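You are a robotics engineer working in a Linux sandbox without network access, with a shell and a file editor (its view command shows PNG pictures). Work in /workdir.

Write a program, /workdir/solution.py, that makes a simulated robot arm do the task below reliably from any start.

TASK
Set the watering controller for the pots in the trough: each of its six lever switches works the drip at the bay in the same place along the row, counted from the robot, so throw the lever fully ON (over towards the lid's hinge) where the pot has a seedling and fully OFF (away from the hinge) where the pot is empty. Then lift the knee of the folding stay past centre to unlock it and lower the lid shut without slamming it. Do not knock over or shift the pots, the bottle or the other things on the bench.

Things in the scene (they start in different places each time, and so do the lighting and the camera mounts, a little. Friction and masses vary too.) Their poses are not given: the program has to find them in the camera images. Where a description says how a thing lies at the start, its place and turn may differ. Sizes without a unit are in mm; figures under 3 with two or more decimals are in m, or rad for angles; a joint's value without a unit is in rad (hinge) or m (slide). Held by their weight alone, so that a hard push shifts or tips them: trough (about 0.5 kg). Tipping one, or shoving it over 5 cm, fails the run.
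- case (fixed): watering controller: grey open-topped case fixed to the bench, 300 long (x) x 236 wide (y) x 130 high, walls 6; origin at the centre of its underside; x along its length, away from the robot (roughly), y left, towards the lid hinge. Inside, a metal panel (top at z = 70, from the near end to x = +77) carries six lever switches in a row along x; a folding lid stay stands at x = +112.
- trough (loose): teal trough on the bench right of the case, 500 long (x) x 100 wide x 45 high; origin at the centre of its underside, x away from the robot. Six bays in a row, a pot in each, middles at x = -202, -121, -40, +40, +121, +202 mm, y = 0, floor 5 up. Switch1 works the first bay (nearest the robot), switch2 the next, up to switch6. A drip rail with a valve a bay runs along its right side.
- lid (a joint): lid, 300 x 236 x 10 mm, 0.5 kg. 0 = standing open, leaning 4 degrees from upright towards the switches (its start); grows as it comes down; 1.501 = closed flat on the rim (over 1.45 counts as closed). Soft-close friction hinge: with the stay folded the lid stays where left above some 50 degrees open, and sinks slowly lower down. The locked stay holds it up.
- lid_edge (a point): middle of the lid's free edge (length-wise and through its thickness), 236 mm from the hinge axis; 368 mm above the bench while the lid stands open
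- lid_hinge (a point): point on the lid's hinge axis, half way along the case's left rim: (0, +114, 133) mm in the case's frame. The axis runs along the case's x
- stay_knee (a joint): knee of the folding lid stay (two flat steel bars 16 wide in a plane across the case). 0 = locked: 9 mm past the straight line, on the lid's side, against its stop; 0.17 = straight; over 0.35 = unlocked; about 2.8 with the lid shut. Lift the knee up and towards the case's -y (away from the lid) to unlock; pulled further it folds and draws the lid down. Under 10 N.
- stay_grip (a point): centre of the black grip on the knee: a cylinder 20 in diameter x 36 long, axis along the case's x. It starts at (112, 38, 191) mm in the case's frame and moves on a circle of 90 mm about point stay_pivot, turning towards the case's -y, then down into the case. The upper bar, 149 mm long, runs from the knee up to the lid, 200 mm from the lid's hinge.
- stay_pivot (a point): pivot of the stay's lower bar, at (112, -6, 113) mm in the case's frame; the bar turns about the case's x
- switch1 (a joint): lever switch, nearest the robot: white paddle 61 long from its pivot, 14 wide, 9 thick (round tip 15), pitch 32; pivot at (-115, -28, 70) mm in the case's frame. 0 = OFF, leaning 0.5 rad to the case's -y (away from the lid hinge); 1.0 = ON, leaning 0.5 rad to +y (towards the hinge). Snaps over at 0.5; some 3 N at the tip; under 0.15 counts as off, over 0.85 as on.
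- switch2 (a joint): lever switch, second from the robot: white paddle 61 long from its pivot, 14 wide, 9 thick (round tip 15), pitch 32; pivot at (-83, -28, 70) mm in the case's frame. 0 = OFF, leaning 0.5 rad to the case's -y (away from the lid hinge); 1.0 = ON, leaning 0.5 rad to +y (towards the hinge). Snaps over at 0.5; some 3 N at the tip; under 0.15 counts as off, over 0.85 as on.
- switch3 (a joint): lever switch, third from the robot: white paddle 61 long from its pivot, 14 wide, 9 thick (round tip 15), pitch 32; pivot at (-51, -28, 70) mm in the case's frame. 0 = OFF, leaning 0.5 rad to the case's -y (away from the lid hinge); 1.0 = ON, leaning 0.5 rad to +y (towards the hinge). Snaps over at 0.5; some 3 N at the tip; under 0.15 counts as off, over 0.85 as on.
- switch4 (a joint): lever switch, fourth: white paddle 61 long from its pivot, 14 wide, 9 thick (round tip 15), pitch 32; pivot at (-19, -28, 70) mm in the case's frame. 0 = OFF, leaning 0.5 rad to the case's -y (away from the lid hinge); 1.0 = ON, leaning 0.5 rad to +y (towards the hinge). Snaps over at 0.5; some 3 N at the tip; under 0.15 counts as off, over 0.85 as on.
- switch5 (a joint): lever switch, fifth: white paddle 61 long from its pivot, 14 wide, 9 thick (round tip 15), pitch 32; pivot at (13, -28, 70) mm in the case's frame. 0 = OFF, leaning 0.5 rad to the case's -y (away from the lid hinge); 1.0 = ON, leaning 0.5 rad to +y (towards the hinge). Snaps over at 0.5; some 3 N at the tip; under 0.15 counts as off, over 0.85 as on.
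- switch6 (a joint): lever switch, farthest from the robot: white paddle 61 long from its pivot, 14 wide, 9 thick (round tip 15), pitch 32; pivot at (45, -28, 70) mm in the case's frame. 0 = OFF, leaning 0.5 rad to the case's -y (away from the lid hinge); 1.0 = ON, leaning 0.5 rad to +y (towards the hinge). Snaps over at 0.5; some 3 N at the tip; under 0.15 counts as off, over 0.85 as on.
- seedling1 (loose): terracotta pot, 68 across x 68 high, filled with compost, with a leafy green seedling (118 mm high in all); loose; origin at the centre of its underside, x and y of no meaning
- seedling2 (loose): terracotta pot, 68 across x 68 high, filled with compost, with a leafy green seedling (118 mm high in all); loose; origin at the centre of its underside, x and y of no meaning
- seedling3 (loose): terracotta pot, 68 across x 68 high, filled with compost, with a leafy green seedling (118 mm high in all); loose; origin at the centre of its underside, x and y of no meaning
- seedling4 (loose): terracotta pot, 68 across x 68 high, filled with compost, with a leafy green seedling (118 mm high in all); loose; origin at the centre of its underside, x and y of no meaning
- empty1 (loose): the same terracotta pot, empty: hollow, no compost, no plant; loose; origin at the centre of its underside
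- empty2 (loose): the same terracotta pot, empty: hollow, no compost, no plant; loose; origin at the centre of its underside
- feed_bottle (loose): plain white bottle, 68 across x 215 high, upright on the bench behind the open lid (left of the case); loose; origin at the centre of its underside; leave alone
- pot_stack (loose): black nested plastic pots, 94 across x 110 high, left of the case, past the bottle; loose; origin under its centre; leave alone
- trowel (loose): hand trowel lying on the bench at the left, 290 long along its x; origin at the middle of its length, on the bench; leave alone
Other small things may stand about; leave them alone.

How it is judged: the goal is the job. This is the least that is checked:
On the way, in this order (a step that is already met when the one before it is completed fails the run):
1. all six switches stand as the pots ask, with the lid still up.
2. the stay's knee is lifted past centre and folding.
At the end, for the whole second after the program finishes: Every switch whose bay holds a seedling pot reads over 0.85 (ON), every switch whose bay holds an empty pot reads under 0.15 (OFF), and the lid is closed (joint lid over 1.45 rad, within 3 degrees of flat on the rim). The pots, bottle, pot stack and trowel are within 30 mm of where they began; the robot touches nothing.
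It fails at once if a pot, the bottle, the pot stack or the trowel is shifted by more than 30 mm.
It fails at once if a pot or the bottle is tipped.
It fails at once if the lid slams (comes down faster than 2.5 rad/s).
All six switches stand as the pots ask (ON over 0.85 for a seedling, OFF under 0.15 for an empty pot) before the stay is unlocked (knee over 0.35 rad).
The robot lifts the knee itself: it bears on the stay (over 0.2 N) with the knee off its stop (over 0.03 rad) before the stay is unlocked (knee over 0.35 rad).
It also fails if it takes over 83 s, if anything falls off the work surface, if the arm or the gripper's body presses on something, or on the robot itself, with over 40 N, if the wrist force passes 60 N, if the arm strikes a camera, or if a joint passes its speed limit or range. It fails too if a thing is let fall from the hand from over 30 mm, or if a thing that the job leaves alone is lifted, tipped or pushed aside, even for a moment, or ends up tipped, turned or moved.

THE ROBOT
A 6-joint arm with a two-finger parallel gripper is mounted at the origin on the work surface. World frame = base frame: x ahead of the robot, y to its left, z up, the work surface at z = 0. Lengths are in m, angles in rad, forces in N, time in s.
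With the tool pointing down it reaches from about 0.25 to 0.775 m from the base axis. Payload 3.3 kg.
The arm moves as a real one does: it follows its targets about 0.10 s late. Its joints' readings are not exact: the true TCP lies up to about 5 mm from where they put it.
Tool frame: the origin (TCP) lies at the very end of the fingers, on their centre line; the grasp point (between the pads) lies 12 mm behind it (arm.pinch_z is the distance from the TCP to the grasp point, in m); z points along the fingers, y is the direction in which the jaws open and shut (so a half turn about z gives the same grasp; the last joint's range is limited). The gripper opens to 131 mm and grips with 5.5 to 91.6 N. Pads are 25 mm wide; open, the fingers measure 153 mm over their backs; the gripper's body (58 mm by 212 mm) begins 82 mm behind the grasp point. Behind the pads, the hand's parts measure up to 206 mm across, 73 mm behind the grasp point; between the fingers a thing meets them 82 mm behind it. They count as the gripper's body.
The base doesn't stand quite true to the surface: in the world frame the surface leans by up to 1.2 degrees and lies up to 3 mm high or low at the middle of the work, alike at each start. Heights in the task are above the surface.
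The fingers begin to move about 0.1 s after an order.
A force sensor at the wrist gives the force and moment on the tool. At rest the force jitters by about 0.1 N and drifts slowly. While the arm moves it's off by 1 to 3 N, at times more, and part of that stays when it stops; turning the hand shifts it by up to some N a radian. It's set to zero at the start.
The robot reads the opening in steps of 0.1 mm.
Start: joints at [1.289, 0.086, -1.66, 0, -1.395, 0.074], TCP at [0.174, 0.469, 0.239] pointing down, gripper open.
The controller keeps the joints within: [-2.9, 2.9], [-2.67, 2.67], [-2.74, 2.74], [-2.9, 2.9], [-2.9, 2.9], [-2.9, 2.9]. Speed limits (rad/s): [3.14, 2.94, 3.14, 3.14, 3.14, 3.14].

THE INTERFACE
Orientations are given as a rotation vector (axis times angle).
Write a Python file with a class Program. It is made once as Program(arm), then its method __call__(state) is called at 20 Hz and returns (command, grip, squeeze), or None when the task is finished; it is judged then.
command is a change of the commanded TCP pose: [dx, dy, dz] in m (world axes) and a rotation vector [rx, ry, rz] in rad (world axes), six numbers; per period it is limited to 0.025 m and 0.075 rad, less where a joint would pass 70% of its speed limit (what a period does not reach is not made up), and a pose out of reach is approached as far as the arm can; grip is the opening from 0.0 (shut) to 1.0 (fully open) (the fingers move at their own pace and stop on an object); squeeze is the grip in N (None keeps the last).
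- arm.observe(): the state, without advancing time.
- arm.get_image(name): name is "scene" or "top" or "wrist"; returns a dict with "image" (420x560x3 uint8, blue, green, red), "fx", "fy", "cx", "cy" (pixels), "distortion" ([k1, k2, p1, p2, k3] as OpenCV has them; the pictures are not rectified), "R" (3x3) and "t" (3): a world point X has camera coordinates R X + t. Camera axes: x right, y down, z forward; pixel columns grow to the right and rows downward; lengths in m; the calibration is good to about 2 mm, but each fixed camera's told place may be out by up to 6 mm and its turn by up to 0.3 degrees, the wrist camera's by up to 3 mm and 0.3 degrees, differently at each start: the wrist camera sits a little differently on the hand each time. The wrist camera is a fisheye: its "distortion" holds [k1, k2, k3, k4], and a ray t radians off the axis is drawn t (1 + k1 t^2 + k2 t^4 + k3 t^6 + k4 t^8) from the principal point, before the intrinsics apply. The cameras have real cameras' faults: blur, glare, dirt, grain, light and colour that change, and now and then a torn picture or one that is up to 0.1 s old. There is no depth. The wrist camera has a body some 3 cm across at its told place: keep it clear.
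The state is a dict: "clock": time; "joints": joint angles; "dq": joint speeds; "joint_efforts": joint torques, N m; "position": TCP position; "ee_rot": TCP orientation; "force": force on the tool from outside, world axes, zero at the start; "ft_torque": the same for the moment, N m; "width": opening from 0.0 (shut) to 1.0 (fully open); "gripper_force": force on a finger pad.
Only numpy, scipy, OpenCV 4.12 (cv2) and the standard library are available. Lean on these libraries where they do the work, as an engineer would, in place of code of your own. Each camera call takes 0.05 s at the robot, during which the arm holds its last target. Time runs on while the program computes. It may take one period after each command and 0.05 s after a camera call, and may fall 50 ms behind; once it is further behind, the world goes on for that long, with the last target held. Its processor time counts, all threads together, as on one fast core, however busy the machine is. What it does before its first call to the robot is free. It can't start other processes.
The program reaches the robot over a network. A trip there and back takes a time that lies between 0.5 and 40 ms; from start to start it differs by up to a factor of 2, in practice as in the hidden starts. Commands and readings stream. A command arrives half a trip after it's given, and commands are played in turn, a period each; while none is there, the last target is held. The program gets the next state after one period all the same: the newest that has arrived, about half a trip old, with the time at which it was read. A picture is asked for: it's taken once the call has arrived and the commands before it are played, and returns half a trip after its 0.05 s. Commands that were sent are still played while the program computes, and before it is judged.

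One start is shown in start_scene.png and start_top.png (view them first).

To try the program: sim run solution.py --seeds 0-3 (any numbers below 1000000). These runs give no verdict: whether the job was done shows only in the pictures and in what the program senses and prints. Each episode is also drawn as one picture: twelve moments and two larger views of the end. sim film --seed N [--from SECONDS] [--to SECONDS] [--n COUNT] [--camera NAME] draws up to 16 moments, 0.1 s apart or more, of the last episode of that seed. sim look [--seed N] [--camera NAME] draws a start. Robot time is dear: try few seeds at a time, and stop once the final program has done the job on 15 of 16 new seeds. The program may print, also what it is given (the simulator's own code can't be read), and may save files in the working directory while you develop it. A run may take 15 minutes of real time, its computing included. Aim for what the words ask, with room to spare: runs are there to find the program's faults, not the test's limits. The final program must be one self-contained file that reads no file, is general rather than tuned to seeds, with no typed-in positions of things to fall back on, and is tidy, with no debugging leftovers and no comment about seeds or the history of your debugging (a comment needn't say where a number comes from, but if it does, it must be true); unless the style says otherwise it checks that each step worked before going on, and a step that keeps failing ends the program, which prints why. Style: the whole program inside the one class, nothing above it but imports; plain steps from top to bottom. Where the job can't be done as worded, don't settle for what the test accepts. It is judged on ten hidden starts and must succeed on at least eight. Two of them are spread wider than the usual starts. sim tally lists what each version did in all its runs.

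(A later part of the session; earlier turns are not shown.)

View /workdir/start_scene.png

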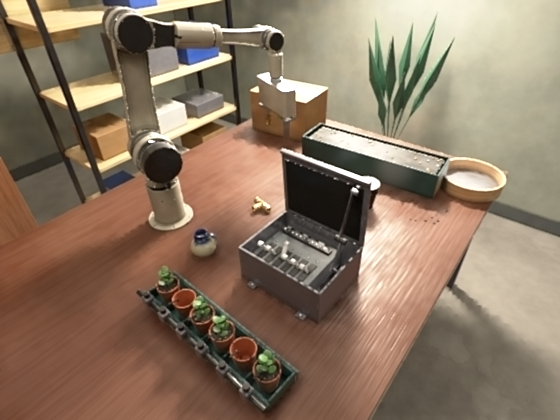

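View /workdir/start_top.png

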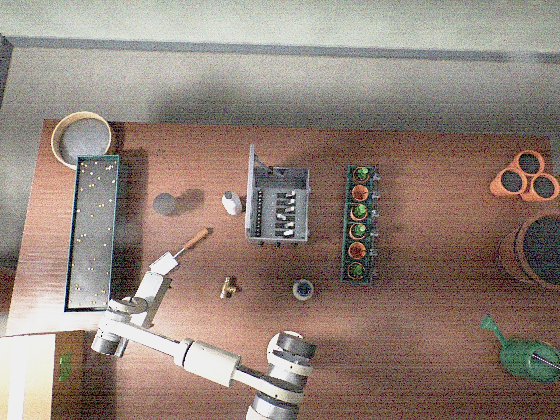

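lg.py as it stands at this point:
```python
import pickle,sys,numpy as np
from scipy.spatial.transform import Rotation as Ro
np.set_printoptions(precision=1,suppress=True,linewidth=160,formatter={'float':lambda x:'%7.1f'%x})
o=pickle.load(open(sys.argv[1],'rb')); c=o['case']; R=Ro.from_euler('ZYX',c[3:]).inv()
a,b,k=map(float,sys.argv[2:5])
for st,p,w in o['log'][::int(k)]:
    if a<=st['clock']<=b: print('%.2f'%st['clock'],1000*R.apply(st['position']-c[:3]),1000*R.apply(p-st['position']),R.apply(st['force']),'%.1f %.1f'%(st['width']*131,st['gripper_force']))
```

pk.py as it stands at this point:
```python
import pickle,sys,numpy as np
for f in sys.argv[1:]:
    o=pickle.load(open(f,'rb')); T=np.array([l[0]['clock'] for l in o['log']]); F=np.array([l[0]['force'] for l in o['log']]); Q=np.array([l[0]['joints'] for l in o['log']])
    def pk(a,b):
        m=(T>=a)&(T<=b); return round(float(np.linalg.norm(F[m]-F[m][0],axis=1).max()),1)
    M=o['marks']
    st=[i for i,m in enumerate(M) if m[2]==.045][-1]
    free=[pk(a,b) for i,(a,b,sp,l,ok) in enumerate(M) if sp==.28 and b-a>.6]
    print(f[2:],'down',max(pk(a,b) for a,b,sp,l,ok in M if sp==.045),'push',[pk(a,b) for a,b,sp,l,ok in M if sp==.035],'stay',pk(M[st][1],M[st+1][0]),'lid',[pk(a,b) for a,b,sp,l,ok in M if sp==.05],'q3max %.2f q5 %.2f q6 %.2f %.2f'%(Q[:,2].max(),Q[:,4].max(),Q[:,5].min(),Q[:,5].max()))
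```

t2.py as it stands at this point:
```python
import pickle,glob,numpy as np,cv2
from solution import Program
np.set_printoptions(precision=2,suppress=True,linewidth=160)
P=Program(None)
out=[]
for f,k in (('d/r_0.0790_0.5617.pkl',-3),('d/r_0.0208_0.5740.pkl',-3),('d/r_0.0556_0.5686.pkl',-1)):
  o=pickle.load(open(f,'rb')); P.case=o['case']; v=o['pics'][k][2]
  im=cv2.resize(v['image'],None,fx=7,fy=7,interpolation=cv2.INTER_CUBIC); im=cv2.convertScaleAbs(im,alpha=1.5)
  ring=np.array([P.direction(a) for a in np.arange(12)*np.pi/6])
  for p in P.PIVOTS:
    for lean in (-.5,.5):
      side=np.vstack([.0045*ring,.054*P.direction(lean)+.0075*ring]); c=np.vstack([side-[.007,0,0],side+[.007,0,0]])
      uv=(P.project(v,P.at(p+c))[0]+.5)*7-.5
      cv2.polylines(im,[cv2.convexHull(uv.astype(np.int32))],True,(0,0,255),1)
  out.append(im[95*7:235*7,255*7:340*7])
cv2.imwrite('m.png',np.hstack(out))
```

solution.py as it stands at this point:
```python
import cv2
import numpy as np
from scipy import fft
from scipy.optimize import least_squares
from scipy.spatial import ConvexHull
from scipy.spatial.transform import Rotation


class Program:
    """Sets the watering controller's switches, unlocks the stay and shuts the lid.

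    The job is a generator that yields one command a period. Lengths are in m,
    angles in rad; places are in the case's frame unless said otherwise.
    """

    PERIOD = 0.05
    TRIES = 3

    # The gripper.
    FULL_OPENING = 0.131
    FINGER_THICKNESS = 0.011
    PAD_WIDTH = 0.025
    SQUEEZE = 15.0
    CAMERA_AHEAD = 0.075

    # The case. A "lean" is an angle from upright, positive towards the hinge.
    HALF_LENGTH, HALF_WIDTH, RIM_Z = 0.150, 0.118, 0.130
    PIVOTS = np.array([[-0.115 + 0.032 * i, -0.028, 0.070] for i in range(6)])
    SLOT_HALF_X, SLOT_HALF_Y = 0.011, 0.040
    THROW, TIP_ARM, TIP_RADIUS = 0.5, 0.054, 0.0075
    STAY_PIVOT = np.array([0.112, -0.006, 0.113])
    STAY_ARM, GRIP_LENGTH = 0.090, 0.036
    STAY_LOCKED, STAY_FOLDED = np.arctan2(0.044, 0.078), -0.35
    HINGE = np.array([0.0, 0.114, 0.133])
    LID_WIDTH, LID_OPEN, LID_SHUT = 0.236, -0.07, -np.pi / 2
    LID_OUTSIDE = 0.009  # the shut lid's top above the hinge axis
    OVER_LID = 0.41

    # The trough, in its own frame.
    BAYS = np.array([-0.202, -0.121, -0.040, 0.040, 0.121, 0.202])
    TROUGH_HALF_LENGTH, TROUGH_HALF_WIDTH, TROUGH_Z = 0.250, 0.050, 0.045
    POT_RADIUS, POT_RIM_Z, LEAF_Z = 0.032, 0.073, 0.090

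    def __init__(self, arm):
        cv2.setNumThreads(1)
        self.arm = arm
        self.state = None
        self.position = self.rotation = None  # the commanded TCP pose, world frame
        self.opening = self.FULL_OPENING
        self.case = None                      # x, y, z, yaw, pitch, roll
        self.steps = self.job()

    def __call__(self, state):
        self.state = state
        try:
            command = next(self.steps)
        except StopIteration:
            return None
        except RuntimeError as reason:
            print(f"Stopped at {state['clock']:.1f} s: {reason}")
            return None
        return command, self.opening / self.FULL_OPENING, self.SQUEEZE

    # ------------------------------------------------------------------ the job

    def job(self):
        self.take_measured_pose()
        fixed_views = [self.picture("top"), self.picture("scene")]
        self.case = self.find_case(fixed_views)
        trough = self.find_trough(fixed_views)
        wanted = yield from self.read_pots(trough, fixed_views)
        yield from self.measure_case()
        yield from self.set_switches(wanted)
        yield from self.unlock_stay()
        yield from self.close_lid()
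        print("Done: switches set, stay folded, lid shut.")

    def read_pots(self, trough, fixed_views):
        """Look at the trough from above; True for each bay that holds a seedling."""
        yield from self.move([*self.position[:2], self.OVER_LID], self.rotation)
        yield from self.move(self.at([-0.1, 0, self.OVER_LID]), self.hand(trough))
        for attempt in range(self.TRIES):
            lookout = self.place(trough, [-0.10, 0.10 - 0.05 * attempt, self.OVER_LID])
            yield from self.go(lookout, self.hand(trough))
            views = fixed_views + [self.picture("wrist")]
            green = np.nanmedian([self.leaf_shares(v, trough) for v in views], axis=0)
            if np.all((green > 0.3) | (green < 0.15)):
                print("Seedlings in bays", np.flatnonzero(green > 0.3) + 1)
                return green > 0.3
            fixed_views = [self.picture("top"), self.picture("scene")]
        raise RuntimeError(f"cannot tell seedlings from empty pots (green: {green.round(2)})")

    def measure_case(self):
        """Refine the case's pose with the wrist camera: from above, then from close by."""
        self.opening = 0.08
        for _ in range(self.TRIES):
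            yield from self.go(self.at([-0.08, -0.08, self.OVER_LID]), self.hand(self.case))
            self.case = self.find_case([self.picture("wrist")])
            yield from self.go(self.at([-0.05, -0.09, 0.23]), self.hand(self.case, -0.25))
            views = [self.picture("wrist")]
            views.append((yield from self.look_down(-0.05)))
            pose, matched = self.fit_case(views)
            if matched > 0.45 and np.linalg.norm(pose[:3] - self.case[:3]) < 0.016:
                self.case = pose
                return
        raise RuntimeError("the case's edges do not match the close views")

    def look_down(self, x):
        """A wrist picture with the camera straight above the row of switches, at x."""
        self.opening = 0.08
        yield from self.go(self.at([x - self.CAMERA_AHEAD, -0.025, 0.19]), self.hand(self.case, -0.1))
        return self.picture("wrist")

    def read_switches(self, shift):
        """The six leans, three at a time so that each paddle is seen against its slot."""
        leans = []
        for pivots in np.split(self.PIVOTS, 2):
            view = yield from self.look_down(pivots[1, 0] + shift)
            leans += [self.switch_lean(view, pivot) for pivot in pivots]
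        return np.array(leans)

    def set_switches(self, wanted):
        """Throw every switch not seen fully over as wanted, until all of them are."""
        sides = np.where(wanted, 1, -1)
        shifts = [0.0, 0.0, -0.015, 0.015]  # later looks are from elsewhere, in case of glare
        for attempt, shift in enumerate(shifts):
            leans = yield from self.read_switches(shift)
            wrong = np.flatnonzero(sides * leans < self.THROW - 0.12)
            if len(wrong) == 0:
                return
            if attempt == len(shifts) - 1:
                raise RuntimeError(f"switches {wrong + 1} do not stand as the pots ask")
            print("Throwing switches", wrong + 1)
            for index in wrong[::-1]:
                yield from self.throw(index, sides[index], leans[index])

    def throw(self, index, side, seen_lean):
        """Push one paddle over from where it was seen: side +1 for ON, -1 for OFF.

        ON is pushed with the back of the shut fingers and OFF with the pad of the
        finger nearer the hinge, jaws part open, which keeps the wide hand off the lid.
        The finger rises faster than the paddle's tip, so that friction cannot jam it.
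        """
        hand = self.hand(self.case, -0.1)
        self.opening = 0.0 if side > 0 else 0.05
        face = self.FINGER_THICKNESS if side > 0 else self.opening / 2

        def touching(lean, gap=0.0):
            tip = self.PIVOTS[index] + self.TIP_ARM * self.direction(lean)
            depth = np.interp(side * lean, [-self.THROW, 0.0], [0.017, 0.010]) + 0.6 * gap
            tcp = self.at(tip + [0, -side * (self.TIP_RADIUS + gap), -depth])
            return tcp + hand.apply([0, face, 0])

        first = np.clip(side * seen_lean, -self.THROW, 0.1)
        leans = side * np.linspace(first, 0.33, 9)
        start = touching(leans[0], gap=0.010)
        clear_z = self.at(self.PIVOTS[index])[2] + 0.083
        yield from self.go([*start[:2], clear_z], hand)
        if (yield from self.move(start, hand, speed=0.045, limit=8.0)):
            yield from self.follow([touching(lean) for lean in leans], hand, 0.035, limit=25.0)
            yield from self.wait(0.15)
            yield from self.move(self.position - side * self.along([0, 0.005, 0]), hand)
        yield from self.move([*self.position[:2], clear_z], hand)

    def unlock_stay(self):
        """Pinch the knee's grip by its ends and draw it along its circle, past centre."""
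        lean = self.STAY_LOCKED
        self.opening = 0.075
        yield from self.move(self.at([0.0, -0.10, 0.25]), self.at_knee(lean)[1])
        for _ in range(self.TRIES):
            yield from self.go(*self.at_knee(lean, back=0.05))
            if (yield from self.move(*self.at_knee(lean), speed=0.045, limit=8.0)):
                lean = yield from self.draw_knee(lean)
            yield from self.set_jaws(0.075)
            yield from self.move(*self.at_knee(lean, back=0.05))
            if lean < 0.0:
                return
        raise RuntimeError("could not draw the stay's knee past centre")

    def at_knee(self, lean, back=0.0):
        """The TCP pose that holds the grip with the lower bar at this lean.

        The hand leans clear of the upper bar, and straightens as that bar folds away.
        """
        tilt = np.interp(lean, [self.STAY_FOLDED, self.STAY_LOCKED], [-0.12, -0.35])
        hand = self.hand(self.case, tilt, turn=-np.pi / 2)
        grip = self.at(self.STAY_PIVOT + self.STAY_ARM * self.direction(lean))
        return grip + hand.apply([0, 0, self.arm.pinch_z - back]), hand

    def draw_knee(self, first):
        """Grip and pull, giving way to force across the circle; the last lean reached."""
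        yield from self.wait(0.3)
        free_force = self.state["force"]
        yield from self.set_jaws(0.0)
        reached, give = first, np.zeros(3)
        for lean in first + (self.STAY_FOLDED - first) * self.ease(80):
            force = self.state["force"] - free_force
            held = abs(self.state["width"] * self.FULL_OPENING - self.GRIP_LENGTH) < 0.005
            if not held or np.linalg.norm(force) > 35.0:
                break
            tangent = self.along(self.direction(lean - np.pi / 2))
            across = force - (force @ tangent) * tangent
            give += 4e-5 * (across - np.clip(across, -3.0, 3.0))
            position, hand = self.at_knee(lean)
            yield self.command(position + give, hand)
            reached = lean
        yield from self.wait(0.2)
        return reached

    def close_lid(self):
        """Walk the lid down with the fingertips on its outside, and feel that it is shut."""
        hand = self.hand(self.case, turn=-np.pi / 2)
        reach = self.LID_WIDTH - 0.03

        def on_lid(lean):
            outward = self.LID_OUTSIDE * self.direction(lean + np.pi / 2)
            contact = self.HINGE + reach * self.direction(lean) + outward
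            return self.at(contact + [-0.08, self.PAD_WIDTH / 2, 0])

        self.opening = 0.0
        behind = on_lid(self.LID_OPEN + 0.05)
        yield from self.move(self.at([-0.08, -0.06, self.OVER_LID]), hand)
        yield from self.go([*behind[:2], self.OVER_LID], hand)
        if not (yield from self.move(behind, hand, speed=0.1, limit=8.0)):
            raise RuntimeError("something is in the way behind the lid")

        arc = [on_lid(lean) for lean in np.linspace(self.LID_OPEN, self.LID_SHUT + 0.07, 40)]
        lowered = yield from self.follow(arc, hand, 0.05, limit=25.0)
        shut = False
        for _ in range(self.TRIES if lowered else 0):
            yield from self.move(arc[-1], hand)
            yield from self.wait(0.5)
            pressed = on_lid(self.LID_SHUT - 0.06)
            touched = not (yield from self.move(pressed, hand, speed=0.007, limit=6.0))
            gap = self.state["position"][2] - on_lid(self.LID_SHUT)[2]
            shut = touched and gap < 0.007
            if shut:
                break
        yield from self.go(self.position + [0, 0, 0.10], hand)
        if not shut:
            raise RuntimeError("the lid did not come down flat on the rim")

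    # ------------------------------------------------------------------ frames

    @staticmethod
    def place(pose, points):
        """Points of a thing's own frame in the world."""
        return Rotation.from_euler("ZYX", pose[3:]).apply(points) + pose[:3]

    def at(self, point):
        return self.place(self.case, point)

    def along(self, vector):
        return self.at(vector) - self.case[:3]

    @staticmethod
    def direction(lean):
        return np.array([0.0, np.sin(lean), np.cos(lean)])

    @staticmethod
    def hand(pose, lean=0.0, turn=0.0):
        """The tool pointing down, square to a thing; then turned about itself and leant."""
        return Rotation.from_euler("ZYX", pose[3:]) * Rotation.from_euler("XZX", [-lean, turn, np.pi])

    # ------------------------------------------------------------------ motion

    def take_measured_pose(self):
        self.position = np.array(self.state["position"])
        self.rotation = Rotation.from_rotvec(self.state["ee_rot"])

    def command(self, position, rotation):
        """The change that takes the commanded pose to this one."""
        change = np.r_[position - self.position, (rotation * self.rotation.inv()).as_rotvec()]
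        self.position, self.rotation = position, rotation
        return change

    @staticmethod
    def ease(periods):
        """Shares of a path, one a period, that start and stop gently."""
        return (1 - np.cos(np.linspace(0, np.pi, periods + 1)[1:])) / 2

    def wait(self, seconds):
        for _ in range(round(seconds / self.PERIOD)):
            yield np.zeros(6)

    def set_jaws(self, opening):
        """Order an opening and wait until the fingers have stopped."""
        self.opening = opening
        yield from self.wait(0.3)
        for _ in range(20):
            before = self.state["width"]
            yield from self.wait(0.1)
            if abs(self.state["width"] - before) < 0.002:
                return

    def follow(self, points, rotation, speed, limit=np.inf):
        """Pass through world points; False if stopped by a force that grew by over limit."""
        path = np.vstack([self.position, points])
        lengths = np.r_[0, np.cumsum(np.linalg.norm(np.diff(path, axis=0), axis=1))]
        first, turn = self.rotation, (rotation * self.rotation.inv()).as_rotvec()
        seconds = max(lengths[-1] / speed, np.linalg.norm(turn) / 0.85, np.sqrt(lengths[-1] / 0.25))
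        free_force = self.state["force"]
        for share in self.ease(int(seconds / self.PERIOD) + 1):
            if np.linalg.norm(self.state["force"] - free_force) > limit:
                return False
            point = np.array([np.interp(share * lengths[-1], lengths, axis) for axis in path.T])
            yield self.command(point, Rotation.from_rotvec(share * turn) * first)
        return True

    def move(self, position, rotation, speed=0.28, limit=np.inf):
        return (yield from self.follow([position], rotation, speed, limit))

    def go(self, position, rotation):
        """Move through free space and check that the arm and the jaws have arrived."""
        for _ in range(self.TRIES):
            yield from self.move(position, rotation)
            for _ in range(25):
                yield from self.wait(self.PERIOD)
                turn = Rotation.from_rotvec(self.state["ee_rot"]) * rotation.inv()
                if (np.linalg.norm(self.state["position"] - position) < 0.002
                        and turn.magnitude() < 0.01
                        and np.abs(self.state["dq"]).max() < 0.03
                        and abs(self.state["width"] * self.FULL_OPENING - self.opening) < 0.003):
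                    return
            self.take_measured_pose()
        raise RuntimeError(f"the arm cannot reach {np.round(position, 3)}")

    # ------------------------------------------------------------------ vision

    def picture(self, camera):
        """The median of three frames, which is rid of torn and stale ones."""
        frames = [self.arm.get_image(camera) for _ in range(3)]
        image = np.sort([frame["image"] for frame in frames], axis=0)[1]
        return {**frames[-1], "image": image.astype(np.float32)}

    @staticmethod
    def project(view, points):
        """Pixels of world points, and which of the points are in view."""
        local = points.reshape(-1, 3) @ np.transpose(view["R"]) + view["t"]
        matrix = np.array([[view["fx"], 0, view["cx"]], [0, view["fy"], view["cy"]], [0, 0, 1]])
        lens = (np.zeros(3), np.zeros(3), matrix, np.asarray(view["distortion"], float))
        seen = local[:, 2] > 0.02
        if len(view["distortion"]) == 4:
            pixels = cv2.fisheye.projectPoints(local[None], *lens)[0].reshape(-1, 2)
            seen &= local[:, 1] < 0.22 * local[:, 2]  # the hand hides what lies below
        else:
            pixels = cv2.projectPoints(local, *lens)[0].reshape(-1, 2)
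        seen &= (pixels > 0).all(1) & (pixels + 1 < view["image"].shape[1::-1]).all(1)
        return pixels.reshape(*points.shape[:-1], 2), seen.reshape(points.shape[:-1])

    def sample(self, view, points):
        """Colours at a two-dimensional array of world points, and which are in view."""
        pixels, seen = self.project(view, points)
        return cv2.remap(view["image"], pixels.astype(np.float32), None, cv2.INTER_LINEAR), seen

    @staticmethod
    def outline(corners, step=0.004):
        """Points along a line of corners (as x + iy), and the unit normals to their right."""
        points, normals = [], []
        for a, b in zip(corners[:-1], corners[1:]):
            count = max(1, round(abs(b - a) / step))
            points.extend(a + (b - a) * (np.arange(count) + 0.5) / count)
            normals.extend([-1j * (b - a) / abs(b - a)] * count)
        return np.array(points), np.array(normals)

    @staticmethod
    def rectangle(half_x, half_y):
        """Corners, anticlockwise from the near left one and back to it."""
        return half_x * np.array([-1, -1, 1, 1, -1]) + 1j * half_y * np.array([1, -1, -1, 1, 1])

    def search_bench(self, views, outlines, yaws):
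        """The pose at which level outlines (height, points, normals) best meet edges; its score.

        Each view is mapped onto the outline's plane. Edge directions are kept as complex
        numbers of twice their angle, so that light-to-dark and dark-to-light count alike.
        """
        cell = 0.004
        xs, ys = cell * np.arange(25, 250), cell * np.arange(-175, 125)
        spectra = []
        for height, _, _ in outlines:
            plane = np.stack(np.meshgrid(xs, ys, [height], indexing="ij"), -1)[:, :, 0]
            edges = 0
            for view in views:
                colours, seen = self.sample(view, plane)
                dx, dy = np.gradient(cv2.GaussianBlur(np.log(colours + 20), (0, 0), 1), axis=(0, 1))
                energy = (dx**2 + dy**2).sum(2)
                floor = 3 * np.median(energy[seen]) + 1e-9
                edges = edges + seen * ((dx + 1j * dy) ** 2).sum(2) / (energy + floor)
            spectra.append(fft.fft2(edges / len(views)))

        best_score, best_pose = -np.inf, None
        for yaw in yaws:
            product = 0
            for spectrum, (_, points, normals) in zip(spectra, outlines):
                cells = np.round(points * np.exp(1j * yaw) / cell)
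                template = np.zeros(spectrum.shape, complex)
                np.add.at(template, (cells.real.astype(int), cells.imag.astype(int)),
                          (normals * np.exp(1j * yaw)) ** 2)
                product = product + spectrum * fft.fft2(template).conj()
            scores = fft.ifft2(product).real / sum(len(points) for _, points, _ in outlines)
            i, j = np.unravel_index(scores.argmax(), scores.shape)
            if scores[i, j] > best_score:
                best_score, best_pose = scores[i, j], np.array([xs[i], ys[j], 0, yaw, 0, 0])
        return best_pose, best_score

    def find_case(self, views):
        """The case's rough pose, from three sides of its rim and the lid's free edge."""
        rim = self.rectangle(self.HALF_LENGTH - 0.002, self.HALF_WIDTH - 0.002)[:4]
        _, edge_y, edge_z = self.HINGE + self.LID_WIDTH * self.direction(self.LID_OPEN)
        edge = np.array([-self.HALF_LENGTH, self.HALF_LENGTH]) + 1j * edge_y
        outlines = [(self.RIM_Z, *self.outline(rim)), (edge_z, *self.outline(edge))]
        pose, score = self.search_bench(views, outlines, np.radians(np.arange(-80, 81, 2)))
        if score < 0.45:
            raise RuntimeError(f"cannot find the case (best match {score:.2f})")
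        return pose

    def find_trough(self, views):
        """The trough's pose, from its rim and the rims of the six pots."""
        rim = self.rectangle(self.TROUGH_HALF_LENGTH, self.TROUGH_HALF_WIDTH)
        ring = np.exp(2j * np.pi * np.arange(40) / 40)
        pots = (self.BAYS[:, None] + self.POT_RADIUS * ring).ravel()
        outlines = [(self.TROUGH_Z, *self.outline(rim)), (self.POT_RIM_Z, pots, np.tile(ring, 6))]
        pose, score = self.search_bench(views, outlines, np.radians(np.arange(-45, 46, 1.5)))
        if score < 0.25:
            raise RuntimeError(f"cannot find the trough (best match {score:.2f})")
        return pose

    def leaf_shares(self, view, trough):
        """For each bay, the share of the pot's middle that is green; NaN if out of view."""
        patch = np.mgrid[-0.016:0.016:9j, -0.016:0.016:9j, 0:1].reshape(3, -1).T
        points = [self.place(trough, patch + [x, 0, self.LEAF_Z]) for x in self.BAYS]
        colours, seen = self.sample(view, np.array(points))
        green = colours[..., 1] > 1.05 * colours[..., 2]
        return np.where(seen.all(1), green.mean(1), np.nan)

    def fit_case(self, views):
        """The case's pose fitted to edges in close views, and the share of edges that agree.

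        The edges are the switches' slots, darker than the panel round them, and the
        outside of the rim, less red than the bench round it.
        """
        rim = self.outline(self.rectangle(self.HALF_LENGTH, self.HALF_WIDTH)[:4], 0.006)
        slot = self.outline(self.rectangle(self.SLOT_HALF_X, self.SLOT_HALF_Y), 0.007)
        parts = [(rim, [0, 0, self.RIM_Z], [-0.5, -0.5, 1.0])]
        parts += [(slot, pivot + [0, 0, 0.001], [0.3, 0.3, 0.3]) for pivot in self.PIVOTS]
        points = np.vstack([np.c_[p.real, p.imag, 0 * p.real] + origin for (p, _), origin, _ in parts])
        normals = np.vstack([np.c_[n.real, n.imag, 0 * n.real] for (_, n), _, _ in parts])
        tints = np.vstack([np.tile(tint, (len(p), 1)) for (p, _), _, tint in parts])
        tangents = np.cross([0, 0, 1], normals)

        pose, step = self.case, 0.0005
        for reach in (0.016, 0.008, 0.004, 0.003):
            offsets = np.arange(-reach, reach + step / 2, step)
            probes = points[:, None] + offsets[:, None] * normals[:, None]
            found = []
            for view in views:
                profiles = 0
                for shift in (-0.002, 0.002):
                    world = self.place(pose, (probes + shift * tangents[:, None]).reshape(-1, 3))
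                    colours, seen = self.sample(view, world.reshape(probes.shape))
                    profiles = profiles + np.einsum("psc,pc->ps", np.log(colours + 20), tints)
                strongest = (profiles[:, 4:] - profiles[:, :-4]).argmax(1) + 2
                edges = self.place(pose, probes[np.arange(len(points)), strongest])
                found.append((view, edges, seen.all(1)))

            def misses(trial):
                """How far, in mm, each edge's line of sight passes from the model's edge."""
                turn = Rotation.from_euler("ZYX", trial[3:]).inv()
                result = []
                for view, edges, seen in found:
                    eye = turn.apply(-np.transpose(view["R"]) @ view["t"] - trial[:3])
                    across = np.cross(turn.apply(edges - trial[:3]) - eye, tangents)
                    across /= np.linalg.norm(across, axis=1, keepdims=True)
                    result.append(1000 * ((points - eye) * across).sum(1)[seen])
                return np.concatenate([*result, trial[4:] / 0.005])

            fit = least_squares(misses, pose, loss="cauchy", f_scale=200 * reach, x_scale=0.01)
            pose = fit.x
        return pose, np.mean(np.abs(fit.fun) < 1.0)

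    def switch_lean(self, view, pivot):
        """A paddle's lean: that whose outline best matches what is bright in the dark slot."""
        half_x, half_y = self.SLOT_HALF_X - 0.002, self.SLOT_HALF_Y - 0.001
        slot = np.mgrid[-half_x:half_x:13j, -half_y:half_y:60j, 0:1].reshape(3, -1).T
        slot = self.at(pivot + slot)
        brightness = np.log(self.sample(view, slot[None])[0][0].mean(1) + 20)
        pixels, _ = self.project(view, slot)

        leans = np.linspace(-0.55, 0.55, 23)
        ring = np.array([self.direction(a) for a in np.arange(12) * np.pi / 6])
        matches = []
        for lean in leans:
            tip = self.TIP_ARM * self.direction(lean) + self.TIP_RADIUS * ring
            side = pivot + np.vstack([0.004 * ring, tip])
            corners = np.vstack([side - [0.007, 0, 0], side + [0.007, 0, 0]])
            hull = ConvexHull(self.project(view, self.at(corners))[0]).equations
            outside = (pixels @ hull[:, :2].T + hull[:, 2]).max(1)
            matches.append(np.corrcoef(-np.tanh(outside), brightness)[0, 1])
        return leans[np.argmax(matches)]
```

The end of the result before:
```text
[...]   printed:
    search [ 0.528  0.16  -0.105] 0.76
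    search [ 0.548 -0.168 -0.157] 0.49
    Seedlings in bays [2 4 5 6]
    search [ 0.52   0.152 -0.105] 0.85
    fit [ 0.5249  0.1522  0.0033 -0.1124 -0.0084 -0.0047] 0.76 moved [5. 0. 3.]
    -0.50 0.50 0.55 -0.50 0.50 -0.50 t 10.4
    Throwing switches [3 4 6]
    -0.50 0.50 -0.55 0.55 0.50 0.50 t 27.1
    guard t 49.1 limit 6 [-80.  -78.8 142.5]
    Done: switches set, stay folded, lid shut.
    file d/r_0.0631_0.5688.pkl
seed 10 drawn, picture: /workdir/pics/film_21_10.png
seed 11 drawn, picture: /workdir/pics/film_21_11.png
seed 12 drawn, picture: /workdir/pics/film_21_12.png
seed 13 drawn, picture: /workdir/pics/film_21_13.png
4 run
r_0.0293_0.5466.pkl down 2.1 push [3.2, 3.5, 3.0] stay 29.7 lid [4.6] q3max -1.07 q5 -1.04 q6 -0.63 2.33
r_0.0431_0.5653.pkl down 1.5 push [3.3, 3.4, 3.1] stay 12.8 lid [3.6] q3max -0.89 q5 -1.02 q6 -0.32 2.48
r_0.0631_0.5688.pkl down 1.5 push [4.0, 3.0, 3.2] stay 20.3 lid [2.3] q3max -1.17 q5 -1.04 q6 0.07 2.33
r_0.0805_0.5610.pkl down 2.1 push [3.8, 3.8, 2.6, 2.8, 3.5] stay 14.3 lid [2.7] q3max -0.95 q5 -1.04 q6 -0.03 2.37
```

```bash
cd /workdir; python3 lg.py d/r_0.0293_0.5466.pkl 32.6 37.8 2; python3 - <<'E'
import pickle,glob,numpy as np
for f in glob.glob('d/r_*')+['old/r_0.0556_0.5686.pkl']:
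    o=pickle.load(open(f,'rb')); T=np.array([l[0]['clock'] for l in o['log']]); D=np.abs([l[0]['dq'] for l in o['log']]); Q=np.array([l[0]['joints'] for l in o['log']])
    i,j=np.unravel_index(D.argmax(),D.shape); print(f,T[i],j,D[i,j],'q6',Q[:,5].max(),T[Q[:,5].argmax()], Q[(T>T[-1]-20)&(T<T[-1]-15),5].max())
E
```

```bash
cd /workdir; sim film --seed 10 --from 31 --to 42 --n 16 --camera wrist
```

```text
32.60 [  112.0    42.3   181.0] [   -0.0    -0.2    -0.4] [    0.5    -0.3     0.0] 75.0 0.0
32.70 [  112.0    42.4   181.0] [   -0.0    -0.2    -0.4] [    0.4    -0.1     0.1] 75.0 0.0
32.80 [  112.0    42.4   181.0] [    0.0    -0.2    -0.4] [    0.5     0.0     0.0] 74.1 0.0
32.90 [  112.0    42.4   181.0] [   -0.0    -0.2    -0.4] [    0.4    -0.2     0.1] 57.0 0.0
33.00 [  114.1    42.3   181.1] [   -2.1    -0.1    -0.5] [   28.4    -7.6    -7.9] 36.0 18.2
33.10 [  114.2    42.5   180.9] [   -2.2    -0.4    -0.3] [    4.7    -3.8    -0.1] 35.9 15.0
33.20 [  114.2    42.5   180.9] [   -2.1    -0.5    -0.3] [    4.7    -3.8     0.0] 35.9 15.0
33.30 [  114.2    42.5   180.9] [   -2.1    -0.8    -0.1] [    4.7    -3.8     0.1] 35.9 15.0
33.40 [  114.2    42.5   180.9] [   -2.1    -1.3     0.2] [    4.6    -4.0     0.2] 35.9 15.0
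33.50 [  114.2    42.5   180.9] [   -2.0    -2.0     0.6] [    4.6    -3.9    -0.0] 35.9 15.0
33.60 [  114.2    42.5   180.9] [   -1.9    -2.9     1.0] [    6.1    -0.4     0.3] 35.9 15.0
33.70 [  114.2    42.3   181.0] [   -1.6    -3.7     1.7] [    7.4     3.1     4.9] 35.9 15.0
33.80 [  114.2    42.0   181.1] [   -1.3    -4.6     2.3] [    8.2     4.7     2.4] 35.9 15.0
33.90 [  114.2    41.0   181.6] [   -1.0    -5.1     2.5] [    7.6     4.7     0.1] 35.9 15.0
34.00 [  114.2    39.7   182.2] [   -0.8    -5.4     2.6] [    6.5     4.4     0.5] 35.9 15.0
34.10 [  114.2    38.2   182.9] [   -0.6    -5.9     2.7] [    6.0     4.1     1.1] 35.9 15.0
34.20 [  114.2    36.7   183.6] [   -0.5    -6.5     2.9] [    4.2     4.8     2.5] 35.9 15.0
34.30 [  114.1    35.1   184.2] [   -0.4    -7.1     3.2] [    3.7     5.1     4.1] 35.9 15.0
34.40 [  114.1    33.3   184.9] [   -0.4    -7.8     3.6] [    3.0     5.8     6.2] 35.9 15.0
34.50 [  114.1    31.4   185.6] [   -0.3    -8.5     4.1] [    2.9     6.4     8.0] 35.9 15.0
34.60 [  114.1    29.2   186.2] [   -0.3    -9.1     4.7] [    2.1     7.2     8.9] 35.9 15.0
34.70 [  114.1    26.7   186.9] [   -0.3    -9.5     5.2] [    2.4     7.2     8.5] 35.9 15.0
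34.80 [  114.1    23.7   187.7] [   -0.3    -9.4     5.4] [    2.9     6.2     7.3] 35.9 15.0
34.90 [  114.1    20.4   188.5] [   -0.3    -9.2     5.4] [    2.9     5.3     6.5] 35.9 15.0
35.00 [  114.1    17.2   189.2] [   -0.3    -9.1     5.4] [    2.9     5.5     5.6] 35.9 15.0
35.10 [  114.1    14.0   189.7] [   -0.2    -9.1     5.3] [    3.8     4.1     4.6] 35.9 15.0
35.20 [  114.0    10.8   190.2] [   -0.2    -9.0     5.2] [    3.2     3.9     5.2] 35.9 15.0
35.30 [  114.0     7.6   190.6] [   -0.2    -8.9     5.0] [    2.7     4.6     4.4] 35.9 15.0
35.40 [  114.0     4.3   190.9] [   -0.2    -8.8     4.8] [    3.3     4.4     3.6] 35.9 15.0
35.50 [  114.0     1.0   191.0] [   -0.2    -8.4     4.5] [    4.0     4.8     3.3] 35.9 15.0
35.60 [  114.0    -2.4   191.1] [   -0.1    -8.0     4.2] [    4.4     4.2     2.0] 35.9 15.0
35.70 [  114.0    -5.5   191.1] [   -0.1    -7.7     3.9] [    4.0     4.0     0.6] 35.9 15.0
35.80 [  114.0    -8.6   191.0] [   -0.1    -7.3     3.7] [    4.9     4.4    -2.4] 35.9 15.0
35.90 [  114.0   -11.5   190.9] [    0.0    -7.0     3.3] [    4.5     4.0    -3.5] 35.9 15.0
36.00 [  114.0   -14.3   190.7] [    0.0    -6.6     2.8] [    3.2     4.1    -6.8] 35.9 15.0
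36.10 [  114.0   -16.9   190.6] [    0.0    -6.3     1.8] [    2.4     5.5   -11.7] 35.9 15.0
36.20 [  114.0   -19.0   190.4] [    0.0    -6.3     0.7] [   -0.2     6.1   -10.0] 35.9 15.0
36.30 [  114.0   -21.2   190.0] [    0.0    -5.9     0.4] [   -2.4     4.0    -3.3] 35.9 15.0
36.40 [  114.0   -23.3   189.6] [   -0.0    -5.5     0.3] [   -3.6     3.9     0.3] 35.9 15.0
36.50 [  114.0   -25.0   189.3] [   -0.1    -5.3     0.2] [   -4.6     3.1     1.0] 35.9 15.0
36.60 [  114.0   -26.7   188.9] [   -0.2    -5.0     0.2] [   -4.4     2.9     2.2] 35.9 15.0
36.70 [  114.0   -28.2   188.5] [   -0.3    -4.5     0.2] [   -4.2     2.7     3.4] 35.9 15.0
36.80 [  114.0   -29.6   188.1] [   -0.4    -4.1     0.3] [   -4.0     2.4     4.2] 35.9 15.0
36.90 [  114.0   -30.7   187.8] [   -0.5    -3.6     0.5] [   -4.4     2.0     4.5] 35.9 15.0
37.00 [  113.9   -31.6   187.6] [   -0.5    -3.0     0.6] [   -0.1     3.1     0.7] 35.9 15.0
37.10 [  113.9   -32.8   187.3] [   -0.2    -1.9     0.7] [    6.4     5.0    -5.2] 35.9 15.0
37.20 [  113.8   -33.4   187.2] [   -0.2    -1.3     0.8] [    7.6     5.3    -6.6] 35.9 15.0
37.30 [  113.8   -33.4   187.2] [   -0.2    -1.3     0.8] [    7.3     5.5    -6.7] 35.9 15.0
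37.40 [  113.8   -33.4   187.1] [   -0.2    -1.3     0.8] [    7.6     5.5    -6.7] 35.9 15.0
37.50 [  113.7   -33.5   187.2] [   -0.1    -1.2     0.8] [   -2.0    -0.6     0.1] 36.8 0.0
37.60 [  114.0   -34.4   187.5] [   -0.4    -0.3     0.5] [    0.8    -0.0     0.2] 53.8 0.0
37.70 [  114.0   -34.4   187.9] [   -0.4    -0.3     0.1] [    0.8     0.3     0.1] 71.5 0.0
37.80 [  114.0   -34.4   188.2] [   -0.3    -0.3    -0.2] [    0.4    -0.0     0.1] 74.6 0.0
d/r_0.0431_0.5653.pkl 5.8167 5 1.49546980092846 q6 2.4792447667158113 40.6583 1.9866427258196777
d/r_0.0631_0.5688.pkl 28.4917 5 0.9651013752011507 q6 2.327724909854513 40.4917 1.8110368366387142
d/r_0.0805_0.5610.pkl 37.825 5 0.981525196672597 q6 2.3702348863244307 49.775 1.8971204726505182
d/r_0.0293_0.5466.pkl 6.0833 5 1.6542036025712015 q6 2.3315372519731383 41.4 1.8357451127768292
old/r_0.0556_0.5686.pkl 6.375 5 2.1148298099536462 q6 2.6122980240645832 42.0167 2.1246675342866155
```

```text
picture: /workdir/pics/part_1_10.png
```

View /workdir/pics/part_1_10.png

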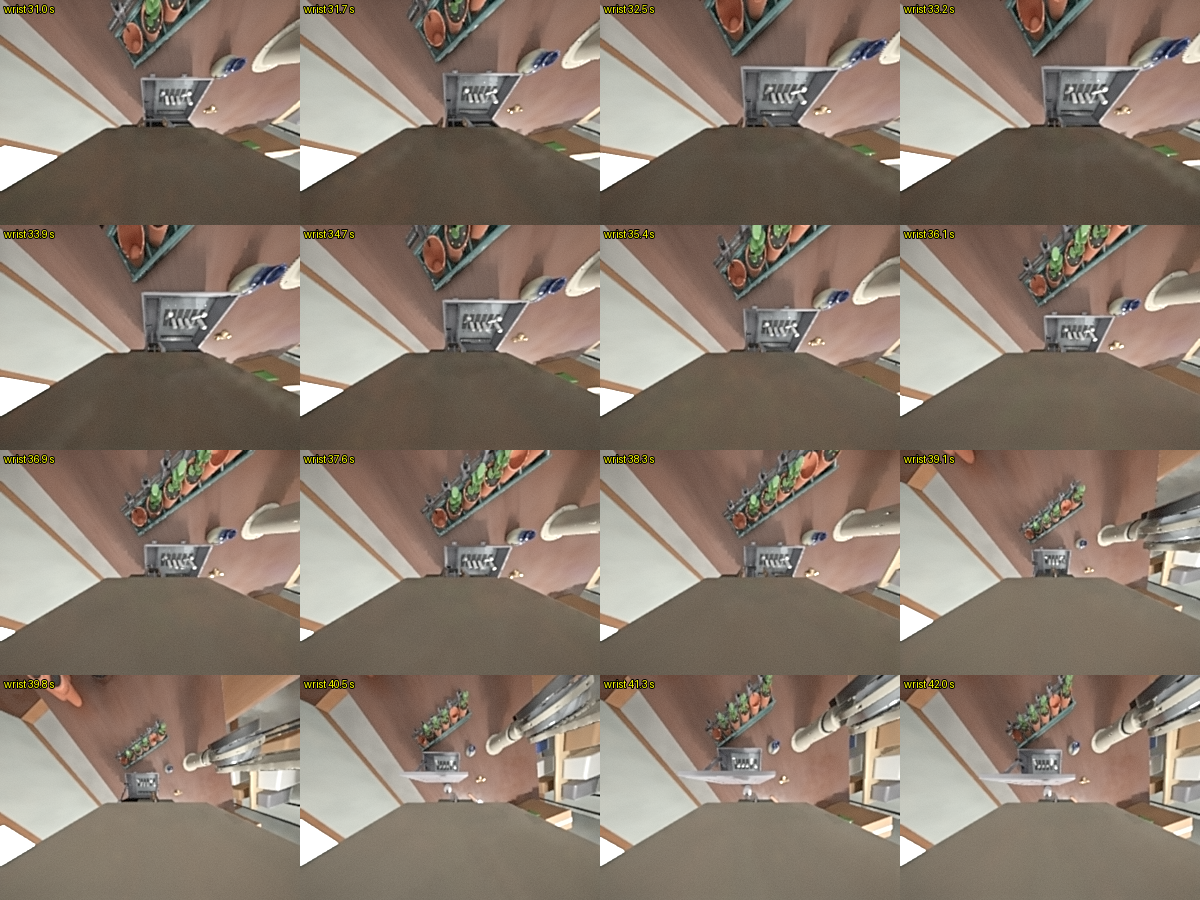

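```bash
cd /workdir; python3 - <<'E'
s=open('solution.py').read()
a=s.index('    def draw_knee'); b=s.index('    def close_lid')
s=s[:a]+'''    def draw_knee(self, first):
        """Grip gently and pull, giving way to force across the circle; the last lean reached."""
        self.opening = self.GRIP_LENGTH + 0.016
        yield from self.wait(0.4)
        free_force, give = self.state["force"], np.zeros(3)

        def giving_way(lean):
            force = self.state["force"] - free_force
            tangent = self.along(self.direction(lean - np.pi / 2))
            across = force - (force @ tangent) * tangent
            give[:] += 4e-5 * (across - np.clip(across, -3.0, 3.0))
            position, hand = self.at_knee(lean)
            return self.command(position + give, hand)

        for opening in np.linspace(self.opening, self.GRIP_LENGTH - 0.008, 28):
            self.opening = opening
            yield giving_way(first)
        self.opening = 0.0

        reached = first
        for lean in first + (self.STAY_FOLDED - first) * self.ease(80):
            held = abs(self.state["width"] * self.FULL_OPENING - self.GRIP_LENGTH) < 0.005
            if not held or np.linalg.norm(self.state["force"] - free_force) > 35.0:
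                break
            yield giving_way(lean)
            reached = lean
        yield from self.wait(0.2)
        return reached

'''+s[b:]
a=s.index('    def set_jaws'); b=s.index('    def follow')
s=s[:a]+s[b:]
s=s.replace('''            yield from self.set_jaws(0.075)
''','''            self.opening = 0.075
            yield from self.wait(0.4)
''')
s=s.replace('''        hand = self.hand(self.case, turn=-np.pi / 2)
        reach''','''        hand = self.hand(self.case)
        reach''').replace("self.PAD_WIDTH / 2","self.FINGER_THICKNESS").replace("    PAD_WIDTH = 0.025\n","")
s=s.replace("self.at([-0.08, -0.06, self.OVER_LID]), hand)","self.at([-0.08, -0.06, self.OVER_LID]), self.rotation)")
s=s.replace('''        seconds = max(lengths[-1] / speed, np.linalg.norm(turn) / 0.85, np.sqrt(lengths[-1] / 0.25))
''','''        base_swing = np.ptp(np.arctan2(path[:, 1], path[:, 0]))
        seconds = max(lengths[-1] / speed, np.sqrt(lengths[-1] / 0.25),
                      (np.linalg.norm(turn) + base_swing / 2) / 0.9)
''')
s=s.replace('''            yield from self.go(lookout,''','''            lookout[0] = max(lookout[0], 0.30)  # well clear of the robot's own base
            yield from self.go(lookout,''')
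open('solution.py','w').write(s)
E
mv d/r_* old; cat solution.py wrap.txt > dev.py; sim run dev.py --seeds 20-23; python3 pk.py d/r_*
```

```text
seed 20: ran (63.08 s, 0.96 s of it while the program computed)
  peaks (forces smoothed over 0.04 s; joint_speed as a share of its limit): {'wrist_N': 19.2, 'joint_speed': 0.37}
  printed:
    search [0.56  0.04  0.349] 0.73
    search [ 0.42  -0.36   0.105] 0.54
    Seedlings in bays [1 2 4 5]
    search [0.556 0.044 0.349] 0.83
    fit [ 0.559   0.0482  0.0026  0.3615  0.0124 -0.0011] 0.75 moved [3. 4. 3.]
    -0.55 -0.50 0.55 -0.55 -0.50 -0.50 t 11.5
    Throwing switches [1 2 3 4 5]
    0.50 0.50 -0.55 0.55 0.50 -0.50 t 36.9
    guard t 60.8 limit 6 [-79.8 -80.4 142. ]
    Done: switches set, stay folded, lid shut.
    file d/r_0.0932_0.5475.pkl
seed 21: ran (63.0 s, 0.7 s of it while the program computed)
  peaks (forces smoothed over 0.04 s; joint_speed as a share of its limit): {'wrist_N': 14.98, 'joint_speed': 0.52}
  printed:
    search [ 0.568  0.128 -0.559] 0.83
    search [ 0.38  -0.304 -0.105] 0.53
    Seedlings in bays [1 2 4 5]
    search [ 0.568  0.124 -0.559] 0.87
    fit [ 5.639e-01  1.280e-01  2.200e-03 -5.500e-01 -3.900e-03  3.000e-04] 0.72 moved [-4.  4.  2.]
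    -0.40 -0.45 0.55 -0.50 -0.50 -0.50 t 12.1
    Throwing switches [1 2 3 4 5]
    0.55 0.55 -0.50 0.50 0.50 -0.55 t 37.0
    guard t 60.7 limit 6 [-80.  -80.3 143.4]
    Done: switches set, stay folded, lid shut.
    file d/r_0.1181_0.5746.pkl
seed 22: ran (57.76 s, 1.0 s of it while the program computed)
  peaks (forces smoothed over 0.04 s; joint_speed as a share of its limit): {'wrist_N': 17.68, 'joint_speed': 0.35}
  printed:
    search [0.564 0.06  0.105] 0.81
    search [ 0.412 -0.244  0.079] 0.49
    Seedlings in bays [1 2 3 4]
    search [0.568 0.06  0.105] 0.87
    fit [ 5.612e-01  6.420e-02  8.000e-04  1.107e-01 -4.000e-04  2.000e-04] 0.83 moved [-7.  4.  1.]
    -0.45 -0.45 0.55 -0.55 0.50 -0.55 t 11.6
    Throwing switches [1 2 4 5]
    0.55 0.55 0.55 0.55 -0.50 -0.50 t 31.7
    guard t 55.4 limit 6 [-79.9 -80.2 144.9]
    Done: switches set, stay folded, lid shut.
    file d/r_0.0429_0.5671.pkl
seed 23: ran (58.65 s, 0.62 s of it while the program computed)
  peaks (forces smoothed over 0.04 s; joint_speed as a share of its limit): {'wrist_N': 15.52, 'joint_speed': 0.32}
  printed:
    search [ 0.56  -0.028 -0.279] 0.84
    search [ 0.44  -0.336 -0.079] 0.56
    Seedlings in bays [1 2 3 5]
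    search [ 0.564 -0.024 -0.279] 0.84
    fit [ 0.5591 -0.0212  0.0044 -0.2564 -0.0008  0.0023] 0.75 moved [-5.  3.  4.]
    -0.50 -0.50 -0.50 -0.50 -0.50 -0.50 t 11.4
    Throwing switches [1 2 3 5]
    0.55 0.55 0.55 -0.55 0.50 -0.50 t 32.4
    guard t 56.3 limit 6 [-80.  -80.3 142.1]
    Done: switches set, stay folded, lid shut.
    file d/r_0.0407_0.5488.pkl
seed 20 drawn, picture: /workdir/pics/film_25_20.png
seed 21 drawn, picture: /workdir/pics/film_25_21.png
seed 22 drawn, picture: /workdir/pics/film_25_22.png
seed 23 drawn, picture: /workdir/pics/film_25_23.png
4 run
r_0.0407_0.5488.pkl down 2.0 push [3.4, 3.0, 3.3, 4.2] stay 15.6 lid [3.2] q3max -1.14 q5 -1.08 q6 -0.41 1.71
r_0.0429_0.5671.pkl down 1.8 push [3.7, 3.2, 3.7, 4.0] stay 17.4 lid [2.1] q3max -1.05 q5 -1.10 q6 -0.43 1.50
r_0.0932_0.5475.pkl down 2.3 push [3.3, 3.8, 3.3, 3.2, 3.4] stay 19.7 lid [8.0] q3max -0.97 q5 -1.16 q6 -0.73 1.28
r_0.1181_0.5746.pkl down 1.8 push [3.8, 3.6, 3.0, 3.3, 3.9] stay 15.2 lid [2.2] q3max -0.84 q5 -1.00 q6 -0.37 2.40
```

```bash
cd /workdir; sed -i "s#for f,k in .*#for f,k in (('d/r_0.1181_0.5746.pkl',-4),('d/r_0.1181_0.5746.pkl',-2),('d/r_0.0429_0.5671.pkl',-4)):#; s/alpha=1.5/alpha=1.2/; s/95\*7:235\*7/85*7:225*7/" t2.py; python3 t2.py
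```

View /workdir/m.png

View /workdir/pics/film_25_20.png

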